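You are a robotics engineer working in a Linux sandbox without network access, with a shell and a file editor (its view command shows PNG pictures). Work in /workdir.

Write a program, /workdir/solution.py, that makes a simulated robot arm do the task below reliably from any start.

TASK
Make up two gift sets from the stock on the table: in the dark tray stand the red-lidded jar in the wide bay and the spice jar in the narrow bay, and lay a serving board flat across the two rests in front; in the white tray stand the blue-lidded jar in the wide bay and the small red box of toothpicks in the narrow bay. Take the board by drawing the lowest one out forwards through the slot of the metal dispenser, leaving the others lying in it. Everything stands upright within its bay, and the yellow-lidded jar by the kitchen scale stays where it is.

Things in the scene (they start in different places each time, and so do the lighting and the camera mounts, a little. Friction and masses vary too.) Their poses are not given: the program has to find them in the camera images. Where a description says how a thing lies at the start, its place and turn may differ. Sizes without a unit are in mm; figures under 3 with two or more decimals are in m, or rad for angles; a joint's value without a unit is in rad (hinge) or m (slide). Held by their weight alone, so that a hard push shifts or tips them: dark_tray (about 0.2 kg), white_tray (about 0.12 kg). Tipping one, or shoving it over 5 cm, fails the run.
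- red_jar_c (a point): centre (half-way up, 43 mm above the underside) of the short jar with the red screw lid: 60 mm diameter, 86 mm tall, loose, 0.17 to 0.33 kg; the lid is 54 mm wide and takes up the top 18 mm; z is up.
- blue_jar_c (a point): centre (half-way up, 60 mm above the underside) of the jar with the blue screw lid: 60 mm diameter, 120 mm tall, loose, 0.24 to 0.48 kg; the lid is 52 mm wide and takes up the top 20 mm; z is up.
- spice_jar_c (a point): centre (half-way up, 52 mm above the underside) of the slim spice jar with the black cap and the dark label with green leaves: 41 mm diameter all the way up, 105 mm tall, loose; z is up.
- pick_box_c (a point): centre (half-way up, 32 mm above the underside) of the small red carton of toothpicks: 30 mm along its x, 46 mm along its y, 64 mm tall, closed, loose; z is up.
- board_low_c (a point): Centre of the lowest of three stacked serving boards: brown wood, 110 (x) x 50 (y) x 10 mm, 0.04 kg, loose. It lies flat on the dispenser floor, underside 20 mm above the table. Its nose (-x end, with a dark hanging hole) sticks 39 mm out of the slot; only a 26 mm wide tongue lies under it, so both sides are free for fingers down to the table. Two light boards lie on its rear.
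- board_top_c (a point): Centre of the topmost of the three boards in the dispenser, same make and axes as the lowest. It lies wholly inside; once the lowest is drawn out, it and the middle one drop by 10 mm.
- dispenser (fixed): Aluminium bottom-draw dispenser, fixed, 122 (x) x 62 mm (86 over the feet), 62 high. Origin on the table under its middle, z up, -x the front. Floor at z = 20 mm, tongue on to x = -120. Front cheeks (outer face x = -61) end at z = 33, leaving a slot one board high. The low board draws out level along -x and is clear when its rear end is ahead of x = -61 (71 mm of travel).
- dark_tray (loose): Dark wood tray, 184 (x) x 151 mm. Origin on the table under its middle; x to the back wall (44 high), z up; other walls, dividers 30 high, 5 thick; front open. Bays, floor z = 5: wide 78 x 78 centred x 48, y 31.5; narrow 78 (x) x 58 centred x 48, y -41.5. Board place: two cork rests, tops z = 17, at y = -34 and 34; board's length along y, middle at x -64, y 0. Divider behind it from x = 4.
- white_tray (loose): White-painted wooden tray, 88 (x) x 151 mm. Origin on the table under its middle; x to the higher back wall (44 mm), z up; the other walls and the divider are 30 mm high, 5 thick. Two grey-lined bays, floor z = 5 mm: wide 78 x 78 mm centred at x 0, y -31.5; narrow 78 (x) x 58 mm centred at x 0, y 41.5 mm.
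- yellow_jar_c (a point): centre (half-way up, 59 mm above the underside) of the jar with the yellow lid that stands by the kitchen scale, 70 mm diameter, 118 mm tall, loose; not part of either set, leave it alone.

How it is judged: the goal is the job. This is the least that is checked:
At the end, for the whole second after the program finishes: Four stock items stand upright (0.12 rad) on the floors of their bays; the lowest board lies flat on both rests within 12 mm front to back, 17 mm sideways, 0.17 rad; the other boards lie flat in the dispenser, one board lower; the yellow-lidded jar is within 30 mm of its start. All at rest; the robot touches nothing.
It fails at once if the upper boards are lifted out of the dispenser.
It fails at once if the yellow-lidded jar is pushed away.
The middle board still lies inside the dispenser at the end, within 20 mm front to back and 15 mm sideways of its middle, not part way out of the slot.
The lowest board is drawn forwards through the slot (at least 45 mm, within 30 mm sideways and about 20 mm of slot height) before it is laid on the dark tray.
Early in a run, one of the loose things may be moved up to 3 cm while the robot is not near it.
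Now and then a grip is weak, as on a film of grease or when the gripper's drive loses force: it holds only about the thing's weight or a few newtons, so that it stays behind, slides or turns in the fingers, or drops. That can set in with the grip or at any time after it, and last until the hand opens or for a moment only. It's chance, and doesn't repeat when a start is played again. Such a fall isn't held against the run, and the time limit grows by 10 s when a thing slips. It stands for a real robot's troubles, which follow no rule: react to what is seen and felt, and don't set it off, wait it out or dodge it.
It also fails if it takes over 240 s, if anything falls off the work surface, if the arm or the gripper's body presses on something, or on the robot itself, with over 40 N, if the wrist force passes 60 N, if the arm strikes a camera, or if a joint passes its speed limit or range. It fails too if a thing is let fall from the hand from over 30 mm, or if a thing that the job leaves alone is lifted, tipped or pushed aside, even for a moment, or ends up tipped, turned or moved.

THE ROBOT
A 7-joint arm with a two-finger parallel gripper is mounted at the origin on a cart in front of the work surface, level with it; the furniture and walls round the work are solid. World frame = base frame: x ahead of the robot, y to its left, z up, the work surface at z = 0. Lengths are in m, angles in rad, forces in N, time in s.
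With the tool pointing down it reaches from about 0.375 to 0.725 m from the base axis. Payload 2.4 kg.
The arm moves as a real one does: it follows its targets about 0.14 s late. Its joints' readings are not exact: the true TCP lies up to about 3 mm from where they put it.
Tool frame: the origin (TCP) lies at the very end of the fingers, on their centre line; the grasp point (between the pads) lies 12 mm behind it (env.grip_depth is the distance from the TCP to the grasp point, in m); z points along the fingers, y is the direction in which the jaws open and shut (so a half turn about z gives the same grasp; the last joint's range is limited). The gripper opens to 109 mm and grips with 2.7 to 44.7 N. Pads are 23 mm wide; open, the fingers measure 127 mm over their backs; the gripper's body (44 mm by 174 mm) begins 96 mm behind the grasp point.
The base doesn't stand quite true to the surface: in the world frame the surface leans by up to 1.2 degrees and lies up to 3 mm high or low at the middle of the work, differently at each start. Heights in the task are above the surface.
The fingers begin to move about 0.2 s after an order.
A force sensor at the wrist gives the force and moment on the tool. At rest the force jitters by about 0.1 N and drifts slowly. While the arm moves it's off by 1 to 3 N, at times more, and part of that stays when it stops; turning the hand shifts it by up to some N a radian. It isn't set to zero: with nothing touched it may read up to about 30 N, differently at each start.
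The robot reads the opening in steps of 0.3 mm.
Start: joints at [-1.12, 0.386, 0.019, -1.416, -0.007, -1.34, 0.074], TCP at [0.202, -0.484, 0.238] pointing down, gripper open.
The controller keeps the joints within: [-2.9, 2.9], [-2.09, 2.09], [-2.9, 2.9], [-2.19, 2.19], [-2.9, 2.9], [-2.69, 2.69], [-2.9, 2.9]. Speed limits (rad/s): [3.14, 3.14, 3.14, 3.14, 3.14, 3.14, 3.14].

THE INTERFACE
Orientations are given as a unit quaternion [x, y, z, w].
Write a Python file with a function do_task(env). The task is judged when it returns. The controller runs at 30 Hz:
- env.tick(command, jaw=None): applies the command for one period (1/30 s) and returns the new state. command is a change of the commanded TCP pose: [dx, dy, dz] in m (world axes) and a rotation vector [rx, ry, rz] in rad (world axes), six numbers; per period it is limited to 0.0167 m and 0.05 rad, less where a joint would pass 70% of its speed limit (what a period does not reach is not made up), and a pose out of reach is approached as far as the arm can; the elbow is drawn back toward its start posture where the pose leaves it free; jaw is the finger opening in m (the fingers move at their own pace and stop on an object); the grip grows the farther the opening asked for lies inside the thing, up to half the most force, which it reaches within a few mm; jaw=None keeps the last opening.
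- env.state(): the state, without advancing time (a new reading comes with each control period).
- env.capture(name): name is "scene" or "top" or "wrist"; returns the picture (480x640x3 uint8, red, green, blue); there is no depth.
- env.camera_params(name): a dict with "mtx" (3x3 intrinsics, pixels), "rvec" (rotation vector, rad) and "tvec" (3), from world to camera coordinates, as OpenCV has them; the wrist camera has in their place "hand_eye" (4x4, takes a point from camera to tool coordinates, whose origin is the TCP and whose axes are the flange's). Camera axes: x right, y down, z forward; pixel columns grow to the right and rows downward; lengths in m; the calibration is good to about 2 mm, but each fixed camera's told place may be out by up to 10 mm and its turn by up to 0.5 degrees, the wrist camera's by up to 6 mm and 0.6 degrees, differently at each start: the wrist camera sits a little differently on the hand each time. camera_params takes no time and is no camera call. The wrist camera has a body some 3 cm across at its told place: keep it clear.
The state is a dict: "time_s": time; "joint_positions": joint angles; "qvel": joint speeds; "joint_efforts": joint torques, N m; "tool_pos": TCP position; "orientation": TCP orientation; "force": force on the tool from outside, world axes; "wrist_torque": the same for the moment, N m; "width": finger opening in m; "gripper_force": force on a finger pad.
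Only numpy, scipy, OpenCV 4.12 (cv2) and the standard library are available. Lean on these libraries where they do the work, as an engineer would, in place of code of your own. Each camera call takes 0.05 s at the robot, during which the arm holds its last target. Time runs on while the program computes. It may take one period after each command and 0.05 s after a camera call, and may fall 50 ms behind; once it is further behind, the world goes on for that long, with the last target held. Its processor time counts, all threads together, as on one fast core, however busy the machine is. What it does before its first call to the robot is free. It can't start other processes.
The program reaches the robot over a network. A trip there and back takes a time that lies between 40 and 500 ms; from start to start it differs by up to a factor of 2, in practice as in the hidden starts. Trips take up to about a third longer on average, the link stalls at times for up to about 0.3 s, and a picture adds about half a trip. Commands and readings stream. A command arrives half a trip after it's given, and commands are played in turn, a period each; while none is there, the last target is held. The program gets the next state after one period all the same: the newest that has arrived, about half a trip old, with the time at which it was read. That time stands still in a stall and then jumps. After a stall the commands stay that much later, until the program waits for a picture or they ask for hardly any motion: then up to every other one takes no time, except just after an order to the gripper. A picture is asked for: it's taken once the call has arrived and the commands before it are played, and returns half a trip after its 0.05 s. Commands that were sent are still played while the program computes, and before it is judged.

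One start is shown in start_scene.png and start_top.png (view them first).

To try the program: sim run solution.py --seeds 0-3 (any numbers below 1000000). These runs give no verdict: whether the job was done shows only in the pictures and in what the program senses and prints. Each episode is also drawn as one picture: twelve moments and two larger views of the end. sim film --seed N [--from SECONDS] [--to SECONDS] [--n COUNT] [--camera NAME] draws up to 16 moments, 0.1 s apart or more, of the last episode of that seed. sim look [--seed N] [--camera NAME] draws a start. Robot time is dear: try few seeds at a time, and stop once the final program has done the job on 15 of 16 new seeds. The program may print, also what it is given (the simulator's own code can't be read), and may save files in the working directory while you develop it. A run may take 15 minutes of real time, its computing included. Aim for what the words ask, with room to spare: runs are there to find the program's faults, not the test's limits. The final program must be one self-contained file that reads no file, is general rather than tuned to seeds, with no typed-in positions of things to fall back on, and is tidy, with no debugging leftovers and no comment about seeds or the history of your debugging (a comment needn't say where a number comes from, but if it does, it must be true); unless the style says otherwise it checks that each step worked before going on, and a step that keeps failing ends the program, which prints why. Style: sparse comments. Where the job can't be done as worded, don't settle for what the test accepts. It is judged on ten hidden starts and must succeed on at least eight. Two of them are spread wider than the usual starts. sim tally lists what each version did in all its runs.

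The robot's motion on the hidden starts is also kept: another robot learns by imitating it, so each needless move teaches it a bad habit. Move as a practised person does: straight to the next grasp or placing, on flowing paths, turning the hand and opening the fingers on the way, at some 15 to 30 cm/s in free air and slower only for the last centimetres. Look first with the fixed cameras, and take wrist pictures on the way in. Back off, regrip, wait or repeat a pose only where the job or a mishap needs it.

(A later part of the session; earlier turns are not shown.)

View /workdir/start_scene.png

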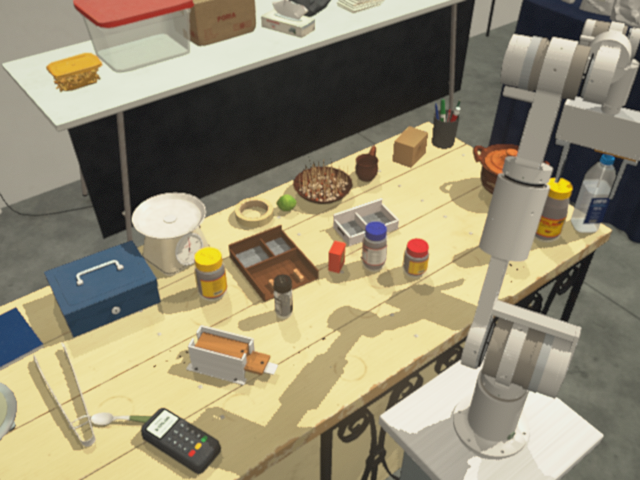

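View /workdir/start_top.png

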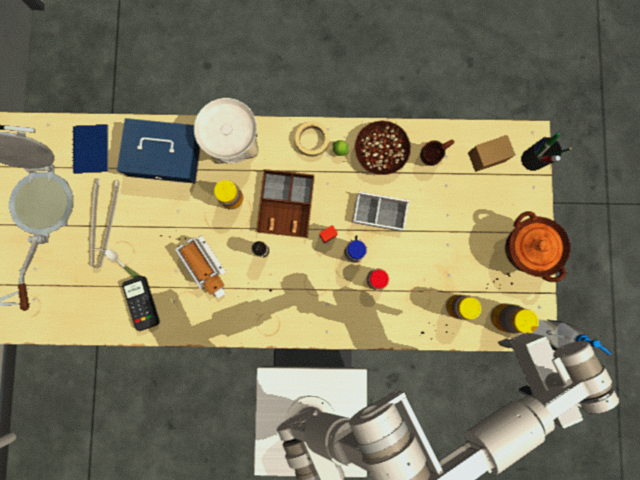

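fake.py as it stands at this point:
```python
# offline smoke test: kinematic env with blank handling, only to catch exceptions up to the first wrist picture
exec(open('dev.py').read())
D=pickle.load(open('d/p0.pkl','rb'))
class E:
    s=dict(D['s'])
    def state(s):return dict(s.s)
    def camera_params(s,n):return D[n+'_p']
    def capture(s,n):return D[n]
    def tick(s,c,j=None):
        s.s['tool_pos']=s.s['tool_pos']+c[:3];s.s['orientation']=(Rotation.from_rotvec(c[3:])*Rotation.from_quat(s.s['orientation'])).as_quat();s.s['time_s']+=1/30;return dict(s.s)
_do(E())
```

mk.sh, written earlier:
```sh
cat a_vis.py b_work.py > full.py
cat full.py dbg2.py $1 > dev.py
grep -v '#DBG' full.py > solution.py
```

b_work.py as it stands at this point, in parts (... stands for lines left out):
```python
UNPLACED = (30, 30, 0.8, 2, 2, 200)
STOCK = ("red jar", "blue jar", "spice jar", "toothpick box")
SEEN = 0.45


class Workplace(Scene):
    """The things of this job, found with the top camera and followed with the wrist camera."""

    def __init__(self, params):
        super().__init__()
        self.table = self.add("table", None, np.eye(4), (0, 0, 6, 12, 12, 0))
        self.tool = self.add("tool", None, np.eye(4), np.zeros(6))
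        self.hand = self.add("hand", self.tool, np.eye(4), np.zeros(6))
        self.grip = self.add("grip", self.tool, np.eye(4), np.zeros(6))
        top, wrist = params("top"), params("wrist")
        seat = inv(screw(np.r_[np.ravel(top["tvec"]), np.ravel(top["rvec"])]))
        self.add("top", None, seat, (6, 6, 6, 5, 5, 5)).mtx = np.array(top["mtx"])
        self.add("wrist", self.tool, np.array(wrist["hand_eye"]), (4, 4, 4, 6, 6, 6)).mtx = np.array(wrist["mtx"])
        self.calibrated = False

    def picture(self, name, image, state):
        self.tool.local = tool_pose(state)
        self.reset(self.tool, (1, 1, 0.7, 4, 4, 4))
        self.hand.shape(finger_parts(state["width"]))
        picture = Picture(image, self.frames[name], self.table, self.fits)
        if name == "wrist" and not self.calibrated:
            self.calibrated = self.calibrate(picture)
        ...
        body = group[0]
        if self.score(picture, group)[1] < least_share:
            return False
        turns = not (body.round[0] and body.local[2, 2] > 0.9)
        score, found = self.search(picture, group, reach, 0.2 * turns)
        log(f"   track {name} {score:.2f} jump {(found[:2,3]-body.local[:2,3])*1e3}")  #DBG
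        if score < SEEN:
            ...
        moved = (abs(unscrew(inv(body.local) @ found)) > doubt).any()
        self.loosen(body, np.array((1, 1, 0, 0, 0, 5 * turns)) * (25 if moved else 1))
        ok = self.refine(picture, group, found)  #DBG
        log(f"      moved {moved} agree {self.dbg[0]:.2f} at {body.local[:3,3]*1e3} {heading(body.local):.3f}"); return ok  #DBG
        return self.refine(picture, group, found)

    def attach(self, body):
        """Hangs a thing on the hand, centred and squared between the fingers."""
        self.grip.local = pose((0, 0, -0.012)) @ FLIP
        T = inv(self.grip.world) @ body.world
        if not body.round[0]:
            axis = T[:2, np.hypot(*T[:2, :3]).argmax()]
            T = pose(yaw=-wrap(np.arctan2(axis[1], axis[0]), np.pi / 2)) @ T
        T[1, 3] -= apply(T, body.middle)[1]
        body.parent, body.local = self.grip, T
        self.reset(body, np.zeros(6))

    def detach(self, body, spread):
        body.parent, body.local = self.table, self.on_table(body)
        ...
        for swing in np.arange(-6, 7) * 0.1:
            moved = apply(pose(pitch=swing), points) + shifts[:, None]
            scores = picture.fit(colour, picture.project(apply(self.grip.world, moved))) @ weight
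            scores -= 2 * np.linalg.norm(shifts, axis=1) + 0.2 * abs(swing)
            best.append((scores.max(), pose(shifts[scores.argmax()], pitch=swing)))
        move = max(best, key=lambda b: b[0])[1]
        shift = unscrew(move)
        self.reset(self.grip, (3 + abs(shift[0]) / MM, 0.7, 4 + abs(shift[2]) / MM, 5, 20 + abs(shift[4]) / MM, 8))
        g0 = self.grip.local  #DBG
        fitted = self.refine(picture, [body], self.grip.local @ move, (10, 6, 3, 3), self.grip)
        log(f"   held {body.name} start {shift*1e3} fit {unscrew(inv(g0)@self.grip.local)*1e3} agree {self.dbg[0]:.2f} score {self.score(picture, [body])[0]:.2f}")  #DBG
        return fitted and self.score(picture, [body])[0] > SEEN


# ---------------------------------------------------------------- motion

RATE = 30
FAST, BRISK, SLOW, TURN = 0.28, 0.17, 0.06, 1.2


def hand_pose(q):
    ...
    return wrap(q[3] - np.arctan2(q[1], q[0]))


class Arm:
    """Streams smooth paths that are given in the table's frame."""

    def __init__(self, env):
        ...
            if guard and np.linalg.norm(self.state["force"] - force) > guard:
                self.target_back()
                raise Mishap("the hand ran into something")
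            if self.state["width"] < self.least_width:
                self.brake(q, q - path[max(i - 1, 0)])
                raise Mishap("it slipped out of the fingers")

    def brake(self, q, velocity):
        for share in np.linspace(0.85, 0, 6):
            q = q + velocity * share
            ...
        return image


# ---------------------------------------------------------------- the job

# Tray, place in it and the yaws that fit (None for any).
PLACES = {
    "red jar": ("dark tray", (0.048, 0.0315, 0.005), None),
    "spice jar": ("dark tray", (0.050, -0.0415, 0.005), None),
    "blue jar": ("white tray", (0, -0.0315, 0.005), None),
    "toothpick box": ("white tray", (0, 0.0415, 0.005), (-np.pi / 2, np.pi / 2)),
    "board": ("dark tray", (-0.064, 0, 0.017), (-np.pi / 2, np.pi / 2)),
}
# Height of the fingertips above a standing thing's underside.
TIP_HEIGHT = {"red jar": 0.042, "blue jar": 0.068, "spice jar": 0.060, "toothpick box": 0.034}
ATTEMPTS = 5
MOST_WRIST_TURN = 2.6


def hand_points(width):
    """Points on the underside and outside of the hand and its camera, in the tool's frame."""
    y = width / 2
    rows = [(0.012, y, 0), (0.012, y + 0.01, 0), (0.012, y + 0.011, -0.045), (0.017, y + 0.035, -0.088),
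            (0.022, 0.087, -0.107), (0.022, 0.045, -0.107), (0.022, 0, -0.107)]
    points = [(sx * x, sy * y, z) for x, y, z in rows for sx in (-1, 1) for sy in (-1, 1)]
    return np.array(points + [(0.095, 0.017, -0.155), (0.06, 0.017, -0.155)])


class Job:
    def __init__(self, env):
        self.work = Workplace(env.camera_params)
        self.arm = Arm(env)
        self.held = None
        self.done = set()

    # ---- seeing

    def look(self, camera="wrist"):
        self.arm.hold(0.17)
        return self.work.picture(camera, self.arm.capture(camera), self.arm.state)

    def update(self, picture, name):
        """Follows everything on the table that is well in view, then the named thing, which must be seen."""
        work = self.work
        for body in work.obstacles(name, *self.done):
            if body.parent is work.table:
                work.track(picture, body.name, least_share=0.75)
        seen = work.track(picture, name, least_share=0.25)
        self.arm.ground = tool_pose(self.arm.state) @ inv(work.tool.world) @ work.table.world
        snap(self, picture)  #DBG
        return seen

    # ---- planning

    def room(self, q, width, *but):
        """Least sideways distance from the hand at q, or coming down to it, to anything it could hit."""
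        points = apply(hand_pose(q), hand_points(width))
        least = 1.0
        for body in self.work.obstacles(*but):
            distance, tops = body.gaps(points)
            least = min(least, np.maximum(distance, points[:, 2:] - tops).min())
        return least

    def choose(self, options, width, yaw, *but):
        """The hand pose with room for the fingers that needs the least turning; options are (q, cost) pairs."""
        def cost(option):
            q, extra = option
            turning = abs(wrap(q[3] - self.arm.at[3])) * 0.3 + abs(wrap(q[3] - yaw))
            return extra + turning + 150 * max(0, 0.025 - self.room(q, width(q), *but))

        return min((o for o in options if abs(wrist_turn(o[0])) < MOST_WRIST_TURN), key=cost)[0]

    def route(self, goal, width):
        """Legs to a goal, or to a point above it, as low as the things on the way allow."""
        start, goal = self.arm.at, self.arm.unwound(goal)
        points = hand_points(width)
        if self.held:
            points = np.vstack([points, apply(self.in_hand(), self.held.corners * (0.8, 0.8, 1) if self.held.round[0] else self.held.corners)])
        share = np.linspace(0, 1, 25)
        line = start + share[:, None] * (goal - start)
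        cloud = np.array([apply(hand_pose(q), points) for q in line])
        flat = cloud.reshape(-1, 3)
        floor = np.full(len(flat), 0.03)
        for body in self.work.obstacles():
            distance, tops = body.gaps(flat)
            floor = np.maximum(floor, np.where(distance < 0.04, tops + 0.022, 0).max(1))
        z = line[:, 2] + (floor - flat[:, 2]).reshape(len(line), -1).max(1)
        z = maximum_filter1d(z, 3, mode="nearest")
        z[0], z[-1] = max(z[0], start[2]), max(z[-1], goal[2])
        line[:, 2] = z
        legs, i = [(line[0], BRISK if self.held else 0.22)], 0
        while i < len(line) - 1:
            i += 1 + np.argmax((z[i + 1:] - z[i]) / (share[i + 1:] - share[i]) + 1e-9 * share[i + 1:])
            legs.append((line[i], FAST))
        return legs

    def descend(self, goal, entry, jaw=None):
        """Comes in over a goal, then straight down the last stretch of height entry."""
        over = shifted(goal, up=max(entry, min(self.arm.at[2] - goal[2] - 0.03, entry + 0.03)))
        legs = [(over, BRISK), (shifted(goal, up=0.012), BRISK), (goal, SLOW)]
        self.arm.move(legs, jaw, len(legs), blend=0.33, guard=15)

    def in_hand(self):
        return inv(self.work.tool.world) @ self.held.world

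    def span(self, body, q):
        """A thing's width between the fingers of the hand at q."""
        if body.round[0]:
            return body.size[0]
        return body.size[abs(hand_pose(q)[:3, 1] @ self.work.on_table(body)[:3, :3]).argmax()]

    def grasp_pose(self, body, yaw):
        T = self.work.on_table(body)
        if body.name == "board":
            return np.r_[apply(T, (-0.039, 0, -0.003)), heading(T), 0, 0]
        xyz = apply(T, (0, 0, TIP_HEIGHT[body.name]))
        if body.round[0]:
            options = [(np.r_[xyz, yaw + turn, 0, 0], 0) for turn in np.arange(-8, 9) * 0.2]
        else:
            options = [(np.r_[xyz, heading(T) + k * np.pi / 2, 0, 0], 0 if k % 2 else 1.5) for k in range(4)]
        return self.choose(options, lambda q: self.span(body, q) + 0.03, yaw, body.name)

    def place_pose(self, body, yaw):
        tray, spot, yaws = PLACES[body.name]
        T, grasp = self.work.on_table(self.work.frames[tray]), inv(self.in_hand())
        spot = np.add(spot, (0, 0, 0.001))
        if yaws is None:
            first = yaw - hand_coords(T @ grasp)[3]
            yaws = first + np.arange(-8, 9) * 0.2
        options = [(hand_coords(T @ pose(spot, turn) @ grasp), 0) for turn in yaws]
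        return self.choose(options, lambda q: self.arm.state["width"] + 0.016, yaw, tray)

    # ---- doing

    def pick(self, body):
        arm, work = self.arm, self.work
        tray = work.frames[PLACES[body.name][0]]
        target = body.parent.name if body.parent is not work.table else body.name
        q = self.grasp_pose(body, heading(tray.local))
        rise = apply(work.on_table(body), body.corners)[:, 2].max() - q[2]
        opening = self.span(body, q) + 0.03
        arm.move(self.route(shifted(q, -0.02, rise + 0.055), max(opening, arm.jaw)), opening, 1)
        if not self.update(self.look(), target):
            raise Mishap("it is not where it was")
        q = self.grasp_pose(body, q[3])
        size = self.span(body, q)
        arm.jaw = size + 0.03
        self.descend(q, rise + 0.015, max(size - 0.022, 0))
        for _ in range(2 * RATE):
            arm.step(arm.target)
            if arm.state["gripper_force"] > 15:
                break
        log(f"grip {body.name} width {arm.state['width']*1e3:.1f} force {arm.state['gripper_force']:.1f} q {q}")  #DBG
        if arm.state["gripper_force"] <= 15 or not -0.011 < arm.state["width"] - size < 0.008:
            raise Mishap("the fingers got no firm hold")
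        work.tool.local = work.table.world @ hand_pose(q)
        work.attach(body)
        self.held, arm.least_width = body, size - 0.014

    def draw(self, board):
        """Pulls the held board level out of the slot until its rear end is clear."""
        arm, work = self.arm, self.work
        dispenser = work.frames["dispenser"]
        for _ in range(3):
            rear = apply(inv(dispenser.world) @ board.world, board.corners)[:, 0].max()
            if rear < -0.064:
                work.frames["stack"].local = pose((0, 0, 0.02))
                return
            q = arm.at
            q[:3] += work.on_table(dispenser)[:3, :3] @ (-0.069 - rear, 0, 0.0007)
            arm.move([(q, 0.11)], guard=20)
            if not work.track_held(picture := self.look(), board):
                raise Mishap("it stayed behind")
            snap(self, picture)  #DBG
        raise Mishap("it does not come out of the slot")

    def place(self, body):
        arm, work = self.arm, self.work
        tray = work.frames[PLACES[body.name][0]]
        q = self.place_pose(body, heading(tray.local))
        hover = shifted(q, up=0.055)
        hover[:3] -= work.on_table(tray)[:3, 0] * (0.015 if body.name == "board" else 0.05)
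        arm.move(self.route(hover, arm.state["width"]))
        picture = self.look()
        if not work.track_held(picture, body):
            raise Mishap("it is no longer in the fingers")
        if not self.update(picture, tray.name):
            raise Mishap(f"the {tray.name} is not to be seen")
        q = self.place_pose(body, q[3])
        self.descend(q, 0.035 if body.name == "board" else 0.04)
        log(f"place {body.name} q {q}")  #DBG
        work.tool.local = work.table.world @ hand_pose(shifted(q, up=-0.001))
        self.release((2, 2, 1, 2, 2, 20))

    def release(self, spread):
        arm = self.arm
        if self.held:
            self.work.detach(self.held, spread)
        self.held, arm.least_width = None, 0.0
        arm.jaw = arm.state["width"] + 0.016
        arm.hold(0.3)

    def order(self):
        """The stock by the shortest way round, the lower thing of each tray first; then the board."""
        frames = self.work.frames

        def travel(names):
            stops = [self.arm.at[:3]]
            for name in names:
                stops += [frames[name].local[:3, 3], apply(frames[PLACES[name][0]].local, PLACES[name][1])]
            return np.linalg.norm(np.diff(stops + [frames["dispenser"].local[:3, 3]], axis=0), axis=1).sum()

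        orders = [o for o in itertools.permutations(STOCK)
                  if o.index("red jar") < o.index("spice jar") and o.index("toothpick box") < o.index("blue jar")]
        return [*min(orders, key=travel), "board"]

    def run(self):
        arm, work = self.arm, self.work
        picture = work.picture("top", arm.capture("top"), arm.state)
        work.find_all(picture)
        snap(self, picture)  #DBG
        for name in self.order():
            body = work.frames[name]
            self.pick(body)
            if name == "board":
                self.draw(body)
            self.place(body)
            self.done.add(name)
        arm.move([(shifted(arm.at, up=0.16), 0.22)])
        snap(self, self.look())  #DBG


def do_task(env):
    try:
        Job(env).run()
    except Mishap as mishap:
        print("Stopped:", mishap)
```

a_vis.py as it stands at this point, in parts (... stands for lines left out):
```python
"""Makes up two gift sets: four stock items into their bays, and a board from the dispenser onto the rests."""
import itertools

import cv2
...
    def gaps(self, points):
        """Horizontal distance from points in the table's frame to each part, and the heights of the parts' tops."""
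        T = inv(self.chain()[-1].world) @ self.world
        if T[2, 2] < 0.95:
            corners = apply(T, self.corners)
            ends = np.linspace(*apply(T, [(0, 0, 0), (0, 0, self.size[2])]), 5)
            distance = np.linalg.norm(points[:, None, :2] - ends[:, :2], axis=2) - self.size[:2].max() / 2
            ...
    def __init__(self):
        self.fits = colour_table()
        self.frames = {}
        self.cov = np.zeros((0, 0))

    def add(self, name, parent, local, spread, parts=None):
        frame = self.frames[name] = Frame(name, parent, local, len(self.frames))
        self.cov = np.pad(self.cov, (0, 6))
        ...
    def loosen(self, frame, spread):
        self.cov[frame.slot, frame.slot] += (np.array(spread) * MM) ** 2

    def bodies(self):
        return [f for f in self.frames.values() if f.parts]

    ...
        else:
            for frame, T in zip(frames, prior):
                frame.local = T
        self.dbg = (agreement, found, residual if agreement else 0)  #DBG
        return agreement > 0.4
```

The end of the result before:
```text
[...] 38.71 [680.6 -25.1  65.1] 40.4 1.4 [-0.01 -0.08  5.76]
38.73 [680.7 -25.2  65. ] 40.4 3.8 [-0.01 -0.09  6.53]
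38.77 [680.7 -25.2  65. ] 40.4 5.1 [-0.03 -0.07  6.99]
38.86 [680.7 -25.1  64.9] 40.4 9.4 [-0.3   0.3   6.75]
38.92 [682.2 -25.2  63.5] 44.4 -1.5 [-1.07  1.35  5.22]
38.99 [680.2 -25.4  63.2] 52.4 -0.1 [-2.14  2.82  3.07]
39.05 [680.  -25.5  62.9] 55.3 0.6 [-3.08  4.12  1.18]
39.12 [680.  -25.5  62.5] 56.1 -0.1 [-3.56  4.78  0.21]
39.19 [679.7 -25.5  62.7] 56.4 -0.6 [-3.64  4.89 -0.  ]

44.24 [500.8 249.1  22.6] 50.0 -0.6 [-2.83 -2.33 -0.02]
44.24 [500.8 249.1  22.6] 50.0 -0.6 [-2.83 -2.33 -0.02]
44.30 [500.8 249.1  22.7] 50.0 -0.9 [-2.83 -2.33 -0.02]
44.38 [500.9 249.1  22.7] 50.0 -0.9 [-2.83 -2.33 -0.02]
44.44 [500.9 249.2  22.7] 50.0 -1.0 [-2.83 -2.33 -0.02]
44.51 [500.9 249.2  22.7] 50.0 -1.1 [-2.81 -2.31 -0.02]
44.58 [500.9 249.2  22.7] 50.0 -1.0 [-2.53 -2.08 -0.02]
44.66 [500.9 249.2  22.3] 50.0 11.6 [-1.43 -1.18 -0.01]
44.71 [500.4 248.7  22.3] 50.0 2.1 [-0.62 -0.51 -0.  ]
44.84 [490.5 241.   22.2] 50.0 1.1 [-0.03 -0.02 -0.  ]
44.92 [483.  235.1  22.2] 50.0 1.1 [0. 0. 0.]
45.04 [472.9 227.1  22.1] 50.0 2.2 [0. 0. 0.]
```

```bash
cd /workdir; python3 - <<'E'
s=open('b_work.py').read()
s=s[:s.index('# ---------------------------------------------------------------- the job')]
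s=s.replace('''SEEN = 0.45
''','''SEEN = 0.45


def upright(T):
    return T[2, 2] > 0.75


def attitudes(body):
    """Ways a thing can rest on a level surface, with its middle over the origin."""
    half = np.arange(8) * np.pi / 8
    if body.name == "board":
        turns = [pose(yaw=yaw) for yaw in half]
    elif body.round[0]:
        turns = [pose()] + [pose(yaw=yaw, pitch=np.pi / 2) for yaw in np.arange(16) * np.pi / 8]
    else:
        sides = pose(), pose(pitch=np.pi / 2), pose(roll=np.pi / 2)
        turns = [pose(yaw=yaw) @ side for side in sides for yaw in half]
    return [pose((0, 0, abs(T[2, :3]) @ body.size / 2)) @ T @ pose(-body.middle) for T in turns]
''')
s=s.replace('''        turns = not (body.round[0] and body.local[2, 2] > 0.9)
''','''        turns = not body.round[0]
''')
s=s.replace('''    def attach(self, body):''','''    def blobs(self, picture, body):
        """Rays to the largest patches of a thing's colour that no other known thing accounts for."""
        key = body.colour[0]
        fit = self.fits[key] - (body.name == "board") * self.fits[CLASSES.index("wood")]
        mask = cv2.morphologyEx((fit[picture.code] > 0.5).astype(np.uint8), cv2.MORPH_OPEN, np.ones((3, 3)))
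        _, _, stats, centres = cv2.connectedComponentsWithStats(mask)
        rays = picture.rays(centres[1:])
        reach = (picture.eye[2] - 0.03) / -np.minimum(rays[:, 2], -0.1)
        area = stats[1:, cv2.CC_STAT_AREA] * (reach / picture.camera.mtx[0, 0]) ** 2
        ground = picture.eye + rays * reach[:, None]
        others = [b for b in self.bodies() if b is not body]
        _, colour, owner = cast(others, picture.eye, rays)
        keep = ((area > 1.5e-4) & (area < 0.012) & (colour != key) & (owner != others.index(self.hand))
                & (abs(np.hypot(*ground.T[:2]) - 0.54) < 0.26) & (ground[:, 0] > 0.2))
        return rays[keep][np.argsort(-area[keep])[:4]]

    def locate(self, picture, body):
        """Finds a thing wherever and however it has come to rest in a picture."""
        last, to_table = body.local, inv(self.table.world)
        eye, key = apply(to_table, picture.eye), (body.lo[0] + body.hi[0]) / 2
        trials = []
        for ray in self.blobs(picture, body) @ to_table[:3, :3].T:
            below = eye + ray * (0.03 - eye[2]) / ray[2]
            raised = any(b.gaps(below[None])[0].min() < 0.02 for b in self.obstacles(body.name))
            for attitude, lift in itertools.product(attitudes(body), (0.005, 0.022) if raised else (0,)):
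                mark = apply(attitude, key)
                trials.append((pose(eye + ray * (mark[2] + lift - eye[2]) / ray[2] - mark) @ attitude, 0.018))
        results = []
        for body.local, reach in trials + [(last, 0.04)]:
            if self.score(picture, [body])[1] > 0.3:
                results.append(self.search(picture, [body], reach, 0.1 * (not (body.round[0] and upright(body.local)))))
        best = SEEN, None
        for _, start in sorted(results, key=lambda r: -r[0])[:4]:
            saved = self.save()
            body.local = start
            level = start[:2, 3] @ start[:2, 3] and apply(start, body.corners)[:, 2].min() < 0.002 and body.name != "board"
            vertical = abs(start[2, :3])
            self.reset(body, np.r_[15 - 14 * vertical * level, 150 - 140 * (1 - vertical) * level])
            if self.refine(picture, [body], reaches=(10, 6, 4, 3) if picture.camera.name == "wrist" else (3, 2)):
                score = self.score(picture, [body])[0] * (0.7 + 0.3 * self.agreement)
                log(f"   locate {body.name} {_:.2f} -> {score:.2f} agree {self.agreement:.2f} mid {apply(body.local,body.middle)*1e3} axis {body.local[:3,2]}")  #DBG
                best = max(best, (score, self.save()), key=lambda b: b[0])
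            self.restore(saved)
        body.local = last
        if best[1]:
            self.restore(best[1])
        return bool(best[1])

    def locate_in_slot(self, picture, board):
        """Looks for the board anywhere along its way out of the dispenser."""
        last, dispenser = board.local, self.frames["dispenser"]
        board.parent, results = dispenser, []
        for x in np.arange(-0.124, -0.036, 0.004):
            board.local = pose((x, 0, 0.02))
            score, share = self.score(picture, [board])
            results.append((score * (share > 0.25), board.local))
        score, board.local = max(results, key=lambda r: r[0])
        self.reset(board, (4, 2, 0.5, 0, 0, 30))
        log(f"   slot {score:.2f} {board.local[0,3]:.3f}")  #DBG
        if score > 0.7 and self.refine(picture, [board]) and self.agreement > 0.75:
            return True
        board.parent, board.local = self.table, last
        return False

    def attach(self, body):''')
s=s.replace('''            level = start[:2, 3] @ start[:2, 3] and apply(start, body.corners)[:, 2].min() < 0.002 and body.name != "board"
''','''            level = apply(start, body.corners)[:, 2].min() < 0.002 and body.name != "board"
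''')
a=s.index("        T = inv(self.grip.world) @ body.world");b=s.index("        T[1, 3] -=")
s=s[:a]+'''        T = inv(self.grip.world) @ body.world
        if body.round[0]:
            now, squared = T[:3, 2], unit(T[:3, 2] * (1, 0, 1))
        else:
            now = T[:3, abs(T[1, :3]).argmax()]
            squared = np.array([0, np.sign(now[1]), 0])
        T = screw(np.r_[0, 0, 0, np.cross(now, squared)]) @ T
'''+s[b:]
s=s.replace("0.2 * abs(swing)","0.3 * abs(swing)")
s=s.replace('''        g0 = self.grip.local  #DBG
''','''        before = self.grip.local
''').replace("inv(g0)","inv(before)")
s=s.replace('''        return fitted and self.score(picture, [body])[0] > SEEN
''','''        there = fitted and self.score(picture, [body])[0] > SEEN
        # Things slide down, not up, so a rise is only half believed.
        self.grip.local = self.grip.local @ pose((0, 0, -max(0, (inv(before) @ self.grip.local)[2, 3]) / 2))
        return there
''')
s=s.replace('''            if self.state["width"] < self.least_width:
                self.brake(q, q - path[max(i - 1, 0)])
                raise Mishap("it slipped out of the fingers")
''','''            if self.state["width"] < self.least_width:
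                slip = Slip(self.state["tool_pos"])
                self.brake(q, q - path[max(i - 1, 0)])
                raise slip
''')
s=s.replace('''class Arm:
''','''def strain(q):
    """How far a hand pose lies outside what the arm reaches with ease; zero within."""
    T = hand_pose(q)
    stretch = np.linalg.norm(apply(T, (0, 0, -WRIST_LENGTH)) - (0, 0, SHOULDER_HEIGHT))
    outward = T[:2, 2] @ unit(q[:2])
    return max(0, 0.4 - stretch, stretch - 0.79, (outward - 0.4) / 3, (abs(wrist_turn(q)) - 2.55) / 3)


class Slip(Mishap):
    def __init__(self, place):
        super().__init__("it slipped out of the fingers")
        self.place = place


class Arm:
''').replace("FAST, BRISK, SLOW, TURN = 0.28, 0.17, 0.06, 1.2\n","FAST, BRISK, SLOW, TURN = 0.28, 0.18, 0.06, 1.2\nSHOULDER_HEIGHT, WRIST_LENGTH = 0.226, 0.339\n")
s=s.replace('''        self.hand.shape(finger_parts(state["width"]))
''','''        self.hand.shape(finger_parts(state["width"]))
''')
s+='''# ---------------------------------------------------------------- the job

# Tray, place in it, the yaws that fit there (None for any) and the play in x and y.
PLACES = {
    "red jar": ("dark tray", (0.048, 0.0315, 0.005), None, (0.012, 0.012)),
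    "spice jar": ("dark tray", (0.050, -0.0415, 0.005), None, (0.023, 0.012)),
    "blue jar": ("white tray", (0, -0.0315, 0.005), None, (0.012, 0.012)),
    "toothpick box": ("white tray", (0, 0.0415, 0.005), (-np.pi / 2, np.pi / 2), (0.024, 0.017)),
    "board": ("dark tray", (-0.064, 0, 0.017), (-np.pi / 2, np.pi / 2), (0.008, 0.012)),
}
# Height of the fingertips above a standing thing's underside.
TIP_HEIGHT = {"red jar": 0.042, "blue jar": 0.068, "spice jar": 0.060, "toothpick box": 0.034}
SPARE_TO_GRASP, SPARE_TO_RELEASE = 0.03, 0.013
FIRM_GRIP = 15
ATTEMPTS = 5


def hand_points(width):
    """Points on the underside and outside of the hand and its camera, in the tool's frame."""
    y = width / 2
    rows = [(0.012, y, 0), (0.012, y + 0.01, 0), (0.012, y + 0.011, -0.045), (0.017, y + 0.035, -0.088),
            (0.022, 0.087, -0.107), (0.022, 0.045, -0.107), (0.022, 0, -0.107), (0.022, 0.087, -0.17),
            (0.045, 0.03, -0.19)]
    points = [(sx * x, sy * y, z) for x, y, z in rows for sx in (-1, 1) for sy in (-1, 1)]
    return np.array(points + [(0.095, 0.017, -0.155), (0.06, 0.017, -0.155)])


class Job:
    def __init__(self, env):
        self.work = Workplace(env.camera_params)
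        self.arm = Arm(env)
        self.held = self.last_held = None
        self.placed, self.checked, self.lost = set(), set(), set()
        self.stock_area = None

    # ---- seeing

    def look(self, camera="wrist"):
        self.arm.hold(0.17)
        return self.work.picture(camera, self.arm.capture(camera), self.arm.state)

    def follow(self, picture, *but):
        """Follows whatever is well in view, and checks the things that were put in place."""
        work = self.work
        for body in work.obstacles(*but, *self.placed, *self.lost):
            if body.parent is work.table and upright(body.local) and picture.camera.name == "wrist":
                work.track(picture, body.name, least_share=0.75)
        for name in self.placed - self.checked:
            if work.track(picture, name, reach=0.012) and self.in_place(work.frames[name]):
                self.checked.add(name)

    def align(self):
        """Makes the arm's idea of the table agree with the last wrist picture."""
        self.arm.ground = tool_pose(self.arm.state) @ inv(self.work.tool.world) @ self.work.table.world

    def sees(self, picture, name):
        self.follow(picture, name)
        seen = self.work.track(picture, name, least_share=0.25)
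        self.align()
        snap(self, picture)  #DBG
        return seen

    def in_place(self, body):
        tray, spot, yaws, play = PLACES[body.name]
        T = inv(self.work.frames[tray].world) @ body.world
        square = body.name != "board" or abs(wrap(heading(T) - yaws[0], np.pi)) < 0.12
        log(f"   in_place {body.name} {(T[:3,3]-spot)*1e3} tilt {np.arccos(T[2,2]):.3f} yaw {heading(T):.3f}")  #DBG
        return square and T[2, 2] > np.cos(0.12) and (abs(T[:3, 3] - spot) < (*play, 0.008)).all()

    def sight(self, body):
        """Finds a lost thing: from close above where it should be, then from higher up, then with the top camera."""
        arm, work = self.arm, self.work
        self.lost.add(body.name)
        if body.parent is not work.table:
            work.detach(body, UNPLACED)
        height, surveyed = 0.16, False
        for _ in range(5):
            spot = apply(body.local, body.middle)
            q = shifted(np.r_[spot[:2], height, np.clip(arm.at[3], -1, 1), 0, 0], -0.03)
            q[:2] = unit(q[:2]) * np.clip(np.hypot(*q[:2]), 0.38, 0.68)
            arm.move(self.route(q, 0.1), 0.1, 1)
            picture = self.look()
            self.follow(picture)
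            found = body.name == "board" and work.locate_in_slot(picture, body) or work.locate(picture, body)
            self.align()
            snap(self, picture)  #DBG
            if found:
                if height < 0.2 and np.linalg.norm((apply(work.on_table(body), body.middle) - spot)[:2]) < 0.1:
                    self.lost.discard(body.name)
                    return
                work.detach(body, UNPLACED)
                height = 0.16
            elif height < 0.2:
                height = 0.27
            elif not surveyed:
                surveyed, height, side = True, 0.16, np.sign(arm.at[1]) or 1
                arm.move(self.route(np.array([0.25, 0.45 * side, 0.27, side, 0, 0]), 0.1))
                if not work.locate(self.look("top"), body):
                    break
            else:
                break
        raise Mishap("it is nowhere to be seen")

    # ---- planning

    def room(self, q, width, *but):
        """Least distance from the hand at q, or coming down to it, to anything it could hit."""
        points = apply(hand_pose(q), hand_points(width))
        gaps = (body.gaps(points) for body in self.work.obstacles(*but))
        return min(np.maximum(distance, points[:, 2:] - tops).min() for distance, tops in gaps)

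    def choose(self, options, yaw, wanted_room, *but):
        """Of (hand pose, opening, cost) options, the one in reach with room enough and the least turning."""
        at = self.arm.at

        def cost(option):
            q, width, extra = option
            turning = 0.5 * abs(self.arm.unwound(q)[3] - at[3]) + abs(wrap(q[3] - yaw))
            return extra + turning + 300 * strain(q) + 250 * max(0, wanted_room - self.room(q, width, *but))

        return min(options, key=cost)[0]

    def route(self, goal, width, least_rise=0.0):
        """Legs to a goal, or to a point above it, as low as the things on the way allow."""
        start, goal = self.arm.at, self.arm.unwound(goal)
        points = hand_points(width)
        if self.held:
            points = np.vstack([points, apply(self.in_hand(), self.held.corners)])
        share = np.linspace(0, 1, 25)
        line = start + share[:, None] * (goal - start)
        line[:, :2] = unit(line[:, :2]) * np.maximum(np.hypot(*line.T[:2]), min(0.385, *np.hypot(*line[[0, -1]].T[:2])))[:, None]
        cloud = np.vstack([apply(hand_pose(q), points) for q in line])
        floor = np.full(len(cloud), 0.03)
        for body in self.work.obstacles():
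            distance, tops = body.gaps(cloud)
            floor = np.maximum(floor, np.where(distance < 0.035, tops + 0.022, 0).max(1))
        z = maximum_filter1d(line[:, 2] + (floor - cloud[:, 2]).reshape(len(line), -1).max(1), 3, mode="nearest")
        z[0], z[-1] = max(z[0], start[2] + least_rise), max(z[-1], goal[2])
        hull = [0]
        while (i := hull[-1]) < len(z) - 1:
            hull.append(i + 1 + np.argmax((z[i + 1:] - z[i]) / (share[i + 1:] - share[i])))
        line[:, 2] = np.interp(share, share[hull], z[hull])
        return [(line[0], BRISK if self.held else 0.22)] + [(q, FAST) for q in line[1:]]

    def in_hand(self):
        return inv(self.work.tool.world) @ self.held.world

    def span(self, body, q):
        """A thing's width between the fingers of the hand at q."""
        if body.round[0]:
            return body.size[0]
        return body.size[abs(hand_pose(q)[:3, 1] @ self.work.on_table(body)[:3, :3]).argmax()]

    def top(self, body):
        return apply(self.work.on_table(body), body.corners)[:, 2].max()

    def grasp_pose(self, body, yaw):
        T = self.work.on_table(body)
        if body.parent is not self.work.table:
            return np.r_[apply(T, (-0.039, 0, -0.004)), heading(T), 0, 0]
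        if body.name == "board":
            poses = [np.r_[apply(T, (x, 0, -0.003)), heading(T) + turn, 0, 0]
                     for x in (-0.03, 0, 0.03) for turn in (0, np.pi)]
            poses = [(self.above_ground(q, body), 0) for q in poses]
            poses = [(q, 300 * (q[2] - p[2])) for (q, _), p in zip(poses, np.repeat(apply(T, grid((-0.03, 0, 0.03), [0], -0.003)), 2, 0))]
        elif body.round[0]:
            xyz = apply(T, (0, 0, TIP_HEIGHT[body.name]))
            poses = [(np.r_[xyz, yaw + turn, 0, 0], 0) for turn in np.arange(-8, 9) * 0.2]
        else:
            xyz = apply(T, (0, 0, TIP_HEIGHT[body.name]))
            poses = [(np.r_[xyz, heading(T) + k * np.pi / 2, 0, 0], 0 if k % 2 else 2.5) for k in range(4)]
        return self.choose([(q, self.span(body, q) + SPARE_TO_GRASP, c) for q, c in poses], yaw, 0.02, body.name)

    def above_ground(self, q, body):
        """The hand pose q, raised if need be until the open fingertips clear what lies under them."""
        tips = apply(hand_pose(q), hand_points(self.span(body, q) + SPARE_TO_GRASP)[:8])
        gaps = (b.gaps(tips) for b in self.work.obstacles(body.name))
        ground = np.max([np.where(distance < 0.003, tops, 0).max(1) for distance, tops in gaps], axis=0)
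        return shifted(q, up=max(0, (ground + 0.003 - tips[:, 2]).max()))

    def place_pose(self, body, yaw):
        tray, spot, yaws, _ = PLACES[body.name]
        T, grasp = self.work.on_table(self.work.frames[tray]), inv(self.in_hand())
        if yaws is None:
            yaws = yaw - hand_coords(T @ grasp)[3] + np.arange(-8, 9) * 0.2
        width = self.arm.state["width"] + SPARE_TO_RELEASE
        poses = [shifted(hand_coords(T @ pose(spot, turn) @ grasp), up=0.0015) for turn in yaws]
        return self.choose([(q, width, 0) for q in poses], yaw, 0.01, tray)

    def free_pose(self, body, rests):
        """A hand pose that sets the held thing down on bare table, in one of the given attitudes."""
        grasp, at = inv(self.in_hand()), self.arm.at
        gaps = np.min([b.gaps(self.stock_area)[0].min(1) for b in self.work.obstacles()], axis=0)
        costs = 60 * np.maximum(0, 0.11 - gaps) + 3 * np.linalg.norm(self.stock_area[:, :2] - at[:2], axis=1)
        options = [(shifted(hand_coords(pose(spot, np.arctan2(spot[1], spot[0])) @ rest @ grasp), up=0.003), 0.1, cost)
                   for cost, spot in sorted(zip(costs, self.stock_area), key=lambda c: c[0])[:8] for rest in rests]
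        return self.choose(options, at[3], 0.025)

    def order(self):
        """The stock by the shortest way round, the lower thing of each tray first; then the board."""
        frames = self.work.frames

        def travel(names):
            stops = [self.arm.at[:3]]
            for name in names:
                stops += [frames[name].local[:3, 3], apply(frames[PLACES[name][0]].local, PLACES[name][1])]
            return np.linalg.norm(np.diff(stops + [frames["dispenser"].local[:3, 3]], axis=0), axis=1).sum()

        orders = [o for o in itertools.permutations(STOCK)
                  if o.index("red jar") < o.index("spice jar") and o.index("toothpick box") < o.index("blue jar")]
        return [*min(orders, key=travel), "board"]

    # ---- doing

    def descend(self, goal, entry, jaw=None):
        """Comes in over a goal, then straight down at least the last stretch of height entry."""
        at = self.arm.at
        over = shifted(goal, up=np.clip(at[2] - goal[2] - 0.03, entry, entry + 0.03))
        far = np.linalg.norm((goal - at)[:2]) > 0.075 or np.linalg.norm((self.arm.unwound(goal) - at)[3:]) > 0.7
        legs = self.route(over, self.arm.jaw) if far else [(over, BRISK)]
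        legs += [(shifted(goal, up=0.012), BRISK), (goal, SLOW)]
        self.arm.move(legs, jaw, len(legs), blend=0.33, guard=15)

    def approach(self, body):
        """Goes to just short of the grasp and takes a close look."""
        arm, work = self.arm, self.work
        q = self.grasp_pose(body, heading(work.frames[PLACES[body.name][0]].local))
        opening = self.span(body, q) + SPARE_TO_GRASP
        hover = shifted(q, -0.02, self.top(body) - q[2] + 0.055)
        arm.move(self.route(hover, max(opening, arm.jaw)), opening, 1)
        if not self.sees(self.look(), body.name if body.parent is work.table else body.parent.name):
            raise Mishap("it is not where it was")

    def grasp(self, body, q):
        arm, work = self.arm, self.work
        size = self.span(body, q)
        arm.jaw, arm.least_width = size + SPARE_TO_GRASP, 0.0
        self.descend(q, self.top(body) - q[2] + 0.015, size - 0.022)
        for regrip in (False, True, True):
            if regrip:
                arm.jaw = size + SPARE_TO_RELEASE
                arm.hold(0.5)
                arm.jaw = size - 0.022
            for _ in range(round(1.7 * RATE)):
                arm.step(arm.target)
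                if arm.state["gripper_force"] > FIRM_GRIP:
                    break
            log(f"grip {body.name} width {arm.state['width']*1e3:.1f} force {arm.state['gripper_force']:.1f} q {q}")  #DBG
            if not -0.011 < arm.state["width"] - size < 0.008:
                break
            if arm.state["gripper_force"] > FIRM_GRIP:
                work.tool.local = work.table.world @ hand_pose(q)
                work.attach(body)
                self.held = self.last_held = body
                arm.least_width = size - 0.014
                return
        raise Mishap("the fingers got no firm hold")

    def check_held(self, picture):
        if self.arm.state["width"] < self.arm.least_width:
            raise Slip(self.arm.state["tool_pos"])
        return self.work.track_held(picture, self.held)

    def draw(self, board):
        """Pulls the held board level out of the slot until its rear end is seen to be clear."""
        arm, work = self.arm, self.work
        dispenser = work.frames["dispenser"]
        for pull in range(4):
            rear = apply(inv(dispenser.world) @ board.world, board.corners)[:, 0].max()
            if pull and rear < -0.063:
                work.frames["stack"].local = pose((0, 0, 0.02))
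                return
            q = shifted(arm.at, up=0.001 * (not pull))
            out = np.r_[work.on_table(dispenser)[:3, 0] * min(-0.069 - rear, 0), 0, 0, 0]
            arm.move([(q, 0.01), (q + out, 0.12)], guard=25)
            picture = self.look()
            if not self.check_held(picture):
                break
            snap(self, picture)  #DBG
        self.release()
        raise Mishap("it did not come out of the slot")

    def lift_clear(self):
        """Rise that frees the fingers of the held thing, should it stay behind."""
        return min(self.top(self.held) - self.arm.at[2] + 0.015, 0.07)

    def place(self, body):
        arm, work = self.arm, self.work
        tray = work.frames[PLACES[body.name][0]]
        q = self.place_pose(body, heading(tray.local))
        hover = shifted(q, up=0.055)
        hover[:3] -= work.on_table(tray)[:3, 0] * (0.015 if body.name == "board" else 0.05)
        arm.move(self.route(hover, arm.state["width"], self.rise))
        for higher in (False, True):
            if higher:
                arm.move([(shifted(arm.at, up=0.07), BRISK)])
            picture = self.look()
            if self.check_held(picture) & self.sees(picture, tray.name):
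                break
        else:
            raise Mishap(f"it cannot be lined up with the {tray.name}")
        self.set_down(self.place_pose(body, q[3]), 0.04)

    def set_down(self, q, entry):
        self.descend(q, entry)
        log(f"place {self.held.name} q {q}")  #DBG
        self.work.tool.local = self.work.table.world @ hand_pose(shifted(q, up=-0.0015))
        self.release()

    def release(self):
        self.work.detach(self.held, (3, 3, 1.5, 10, 10, 30))
        self.held = None
        self.arm.jaw = self.arm.state["width"] + SPARE_TO_RELEASE
        self.arm.hold(0.3)

    def stand_up(self, body):
        """Rights a fallen thing with a slanted grasp; if that is out of reach, first lays it better."""
        T = self.work.on_table(body)
        axis, middle = T[:3, 2], apply(T, body.middle)
        yaw = np.arctan2(-axis[1], -axis[0])
        q = np.r_[middle + 0.008 * axis, yaw, -np.pi / 4, 0]
        q[:3] += 0.009 * hand_pose(q)[:3, 2]
        clear = self.above_ground(q, body)
        if strain(q) == 0 and clear[2] - q[2] < 0.005 and self.room(clear, self.span(body, q) + SPARE_TO_GRASP, body.name) > 0.008:
            q, rests = clear, [pose(yaw=yaw) for yaw in np.arange(16) * np.pi / 8]
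        else:
            poses = [self.above_ground(np.r_[middle + s * axis - (0, 0, 0.012), yaw + turn, 0, 0], body)
                     for s in (0, -0.02, 0.02) for turn in (0, np.pi)]
            q = self.choose([(p, self.span(body, p) + SPARE_TO_GRASP, 200 * p[2]) for p in poses], yaw, 0.002, body.name)
            flat = pose(yaw=-yaw)[:3, :3] @ T[:3, :3]
            flat = screw(np.r_[0, 0, 0, np.cross(flat[:, 2], (-1, 0, 0))])[:3, :3] @ flat
            rest = np.eye(4)
            rest[:3, :3] = flat
            depth = body.size[0] if body.round[0] else abs(flat[2]) @ body.size
            rest = pose((0, 0, depth / 2)) @ rest @ pose(-body.middle)
            rests = [pose(yaw=turn) @ rest for turn in (-np.pi / 2, np.pi / 2)]
        self.grasp(body, q)
        q = self.free_pose(body, rests)
        self.arm.move(self.route(shifted(q, up=0.04), self.arm.state["width"], 0.05))
        self.check_held(self.look())
        self.align()
        self.set_down(self.free_pose(body, rests), 0.02)

    def transfer(self, body):
        """Brings one thing to its place, from whatever state it is in."""
        if not self.held:
            if body.name in self.lost:
                self.sight(body)
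                for _ in range(3):
                    if upright(self.work.on_table(body)):
                        break
                    self.stand_up(body)
                    self.sight(body)
                if self.in_place(body):
                    self.checked.add(body.name)
                    return
                if not upright(self.work.on_table(body)):
                    raise Mishap("it will not stand up")
            else:
                self.approach(body)
            in_slot = body.parent is not self.work.table
            q = self.grasp_pose(body, self.arm.at[3])
            self.rise = self.top(body) - q[2] + 0.015
            self.grasp(body, q)
            if in_slot:
                self.draw(body)
        self.place(body)

    def recover(self, mishap, body):
        """Sorts out the hand and the records after a mishap; returns the thing to be dealt with next."""
        arm, work = self.arm, self.work
        if isinstance(mishap, Slip):
            body, self.held = self.last_held, None
            spot = apply(inv(arm.ground), mishap.place)
            T = work.on_table(body)
            work.detach(body, UNPLACED)
            body.local = pose((*spot[:2], 0), heading(T))
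            self.checked.clear()
        arm.least_width *= bool(self.held)
        self.rise = 0.0
        if not self.held:
            if arm.jaw < arm.state["width"] and arm.state["gripper_force"] > 1:
                arm.jaw = arm.state["width"] + SPARE_TO_RELEASE
                arm.hold(0.4)
            self.lost.add(body.name)
            self.placed.discard(body.name)
        return body.name

    def inspect(self):
        """Withdraws and looks over both sets; returns the things not seen to be in place."""
        self.arm.move([(shifted(self.arm.at, up=max(0.17 - self.arm.at[2], 0)), 0.22)])
        for camera in ("wrist", "top"):
            if self.placed - self.checked:
                self.follow(picture := self.look(camera))
                snap(self, picture)  #DBG
        return [name for name in PLACES if name not in self.checked]

    def run(self):
        arm, work = self.arm, self.work
        picture = work.picture("top", arm.capture("top"), arm.state)
        work.find_all(picture)
        snap(self, picture)  #DBG
        stock = np.array([work.frames[name].local[:2, 3] for name in STOCK])
        self.stock_area = grid(np.arange(0.42, 0.56, 0.03), np.arange(stock[:, 1].min(), stock[:, 1].max() + 0.03, 0.03))
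        todo, tries = self.order(), collections.Counter()
        while todo:
            name = todo[0]
            tries[name] += 1
            if tries[name] > ATTEMPTS:
                raise Mishap(f"the {name} is not in place after {ATTEMPTS} tries")
            try:
                self.transfer(work.frames[name])
                self.placed.add(todo.pop(0))
                if not todo:
                    todo = self.inspect()
                    self.lost.update(todo)
                    self.placed -= self.lost
            except Mishap as mishap:
                name = self.recover(mishap, work.frames[name])
                print(f"Trouble with the {name}: {mishap}")
                todo = [name] + [n for n in todo if n != name]
        print("Both gift sets are made up.")


def do_task(env):
    try:
        Job(env).run()
    except Mishap as mishap:
        print("Stopped:", mishap)
'''
# tidy a few spots
s=s.replace('''    def lift_clear(self):
        """Rise that frees the fingers of the held thing, should it stay behind."""
        return min(self.top(self.held) - self.arm.at[2] + 0.015, 0.07)

''','')
s=s.replace('''            poses = [np.r_[apply(T, (x, 0, -0.003)), heading(T) + turn, 0, 0]
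                     for x in (-0.03, 0, 0.03) for turn in (0, np.pi)]
            poses = [(self.above_ground(q, body), 0) for q in poses]
            poses = [(q, 300 * (q[2] - p[2])) for (q, _), p in zip(poses, np.repeat(apply(T, grid((-0.03, 0, 0.03), [0], -0.003)), 2, 0))]
''','''            low = [np.r_[apply(T, (x, 0, -0.003)), heading(T) + turn, 0, 0]
                   for x in (0, -0.03, 0.03) for turn in (0, np.pi)]
            poses = [(clear := self.above_ground(q, body), 300 * (clear[2] - q[2])) for q in low]
''')
s=s.replace("    def place(self, body):","    def place(self, body, rise):").replace("self.rise))","rise))").replace("            self.rise = self.top(body) - q[2] + 0.015\n","            # Going straight up this far frees the fingers, should the thing stay behind.\n            rise = self.top(body) - q[2] + 0.015\n").replace("        self.place(body)\n","        self.place(body, rise)\n").replace("        self.rise = 0.0\n","").replace('''state it is in."""
''','''state it is in."""
        rise = 0.0
''')
s=s.replace("self.dbg[0]","self.agreement")
open('b_work.py','w').write(s)
s=open('a_vis.py').read()
s=s.replace("import itertools","import collections\nimport itertools")
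s=s.replace('''        self.cov = np.zeros((0, 0))
''','''        self.cov = np.zeros((0, 0))
        self.agreement = 0.0
''')
s=s.replace('''    def bodies(self):''','''    def save(self):
        return [f.local for f in self.frames.values()], self.cov.copy()

    def restore(self, saved):
        for frame, local in zip(self.frames.values(), saved[0]):
            frame.local = local
        self.cov = saved[1].copy()

    def bodies(self):''')
s=s.replace("        self.dbg = (agreement, found, residual if agreement else 0)  #DBG\n","        self.agreement = agreement\n")
s=s.replace('''        if T[2, 2] < 0.95:
''','''        if T[2, 2] < 0.75:
''')
open('a_vis.py','w').write(s)
E
sh mk.sh; python3 fake.py | tail -22
```

```text
   0.0    track white tray 0.10 jump [-28.    32.67]
   0.0    track red jar 0.15 jump [49.   44.33]
   0.0    track spice jar 0.25 jump [-42.   -37.33]
   0.0    locate toothpick box 0.28 -> 0.23 agree 0.71 mid [326.43  89.86  31.97] axis [-0.  0.  1.]
   0.0    locate toothpick box 0.27 -> 0.24 agree 0.61 mid [309.46 101.82  23.  ] axis [ 0.81 -0.59 -0.  ]
   0.0    locate toothpick box 0.27 -> 0.23 agree 0.55 mid [330.74  84.52  23.  ] axis [ 0.8 -0.6 -0. ]
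   0.0    locate toothpick box 0.85 -> 0.83 agree 0.93 mid [ 483.93 -232.63   31.99] axis [0. 0. 1.]
   0.0    locate toothpick box 0.85 -> 0.82 agree 0.92 mid [ 483.91 -232.61   31.98] axis [0. 0. 1.]
   0.0    locate toothpick box 0.84 -> 0.82 agree 0.93 mid [ 484.2  -232.58   31.99] axis [0. 0. 1.]
   0.0    locate toothpick box 0.74 -> 0.82 agree 0.96 mid [ 484.18 -233.02   32.  ] axis [-0. -0.  1.]
   0.0    track red jar 0.23 jump [39.67 37.33]
   0.0    locate toothpick box 0.81 -> 0.71 agree 0.68 mid [667.52  25.97  36.46] axis [ 0.7   0.71 -0.05]
   0.0    locate toothpick box 0.80 -> 0.82 agree 1.00 mid [667.63  35.87  29.26] axis [ 0.56  0.83 -0.  ]
   0.0    locate toothpick box 0.80 -> 0.80 agree 1.00 mid [676.65  21.89  27.91] axis [ 0.96  0.29 -0.  ]
   0.0    track dark tray 0.26 jump [-49.   -32.67]
   0.0    track spice jar 0.23 jump [-23.33  14.  ]
   0.0    track dark tray 0.24 jump [-49.   -18.67]
   0.0    track dispenser 0.04 jump [-25.67  28.  ]
   0.0    track spice jar 0.21 jump [-18.67  42.  ]
   0.0    track yellow jar 0 0.16 jump [-49. -49.]
Trouble with the toothpick box: it is nowhere to be seen
Stopped: the toothpick box is not in place after 5 tries
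```

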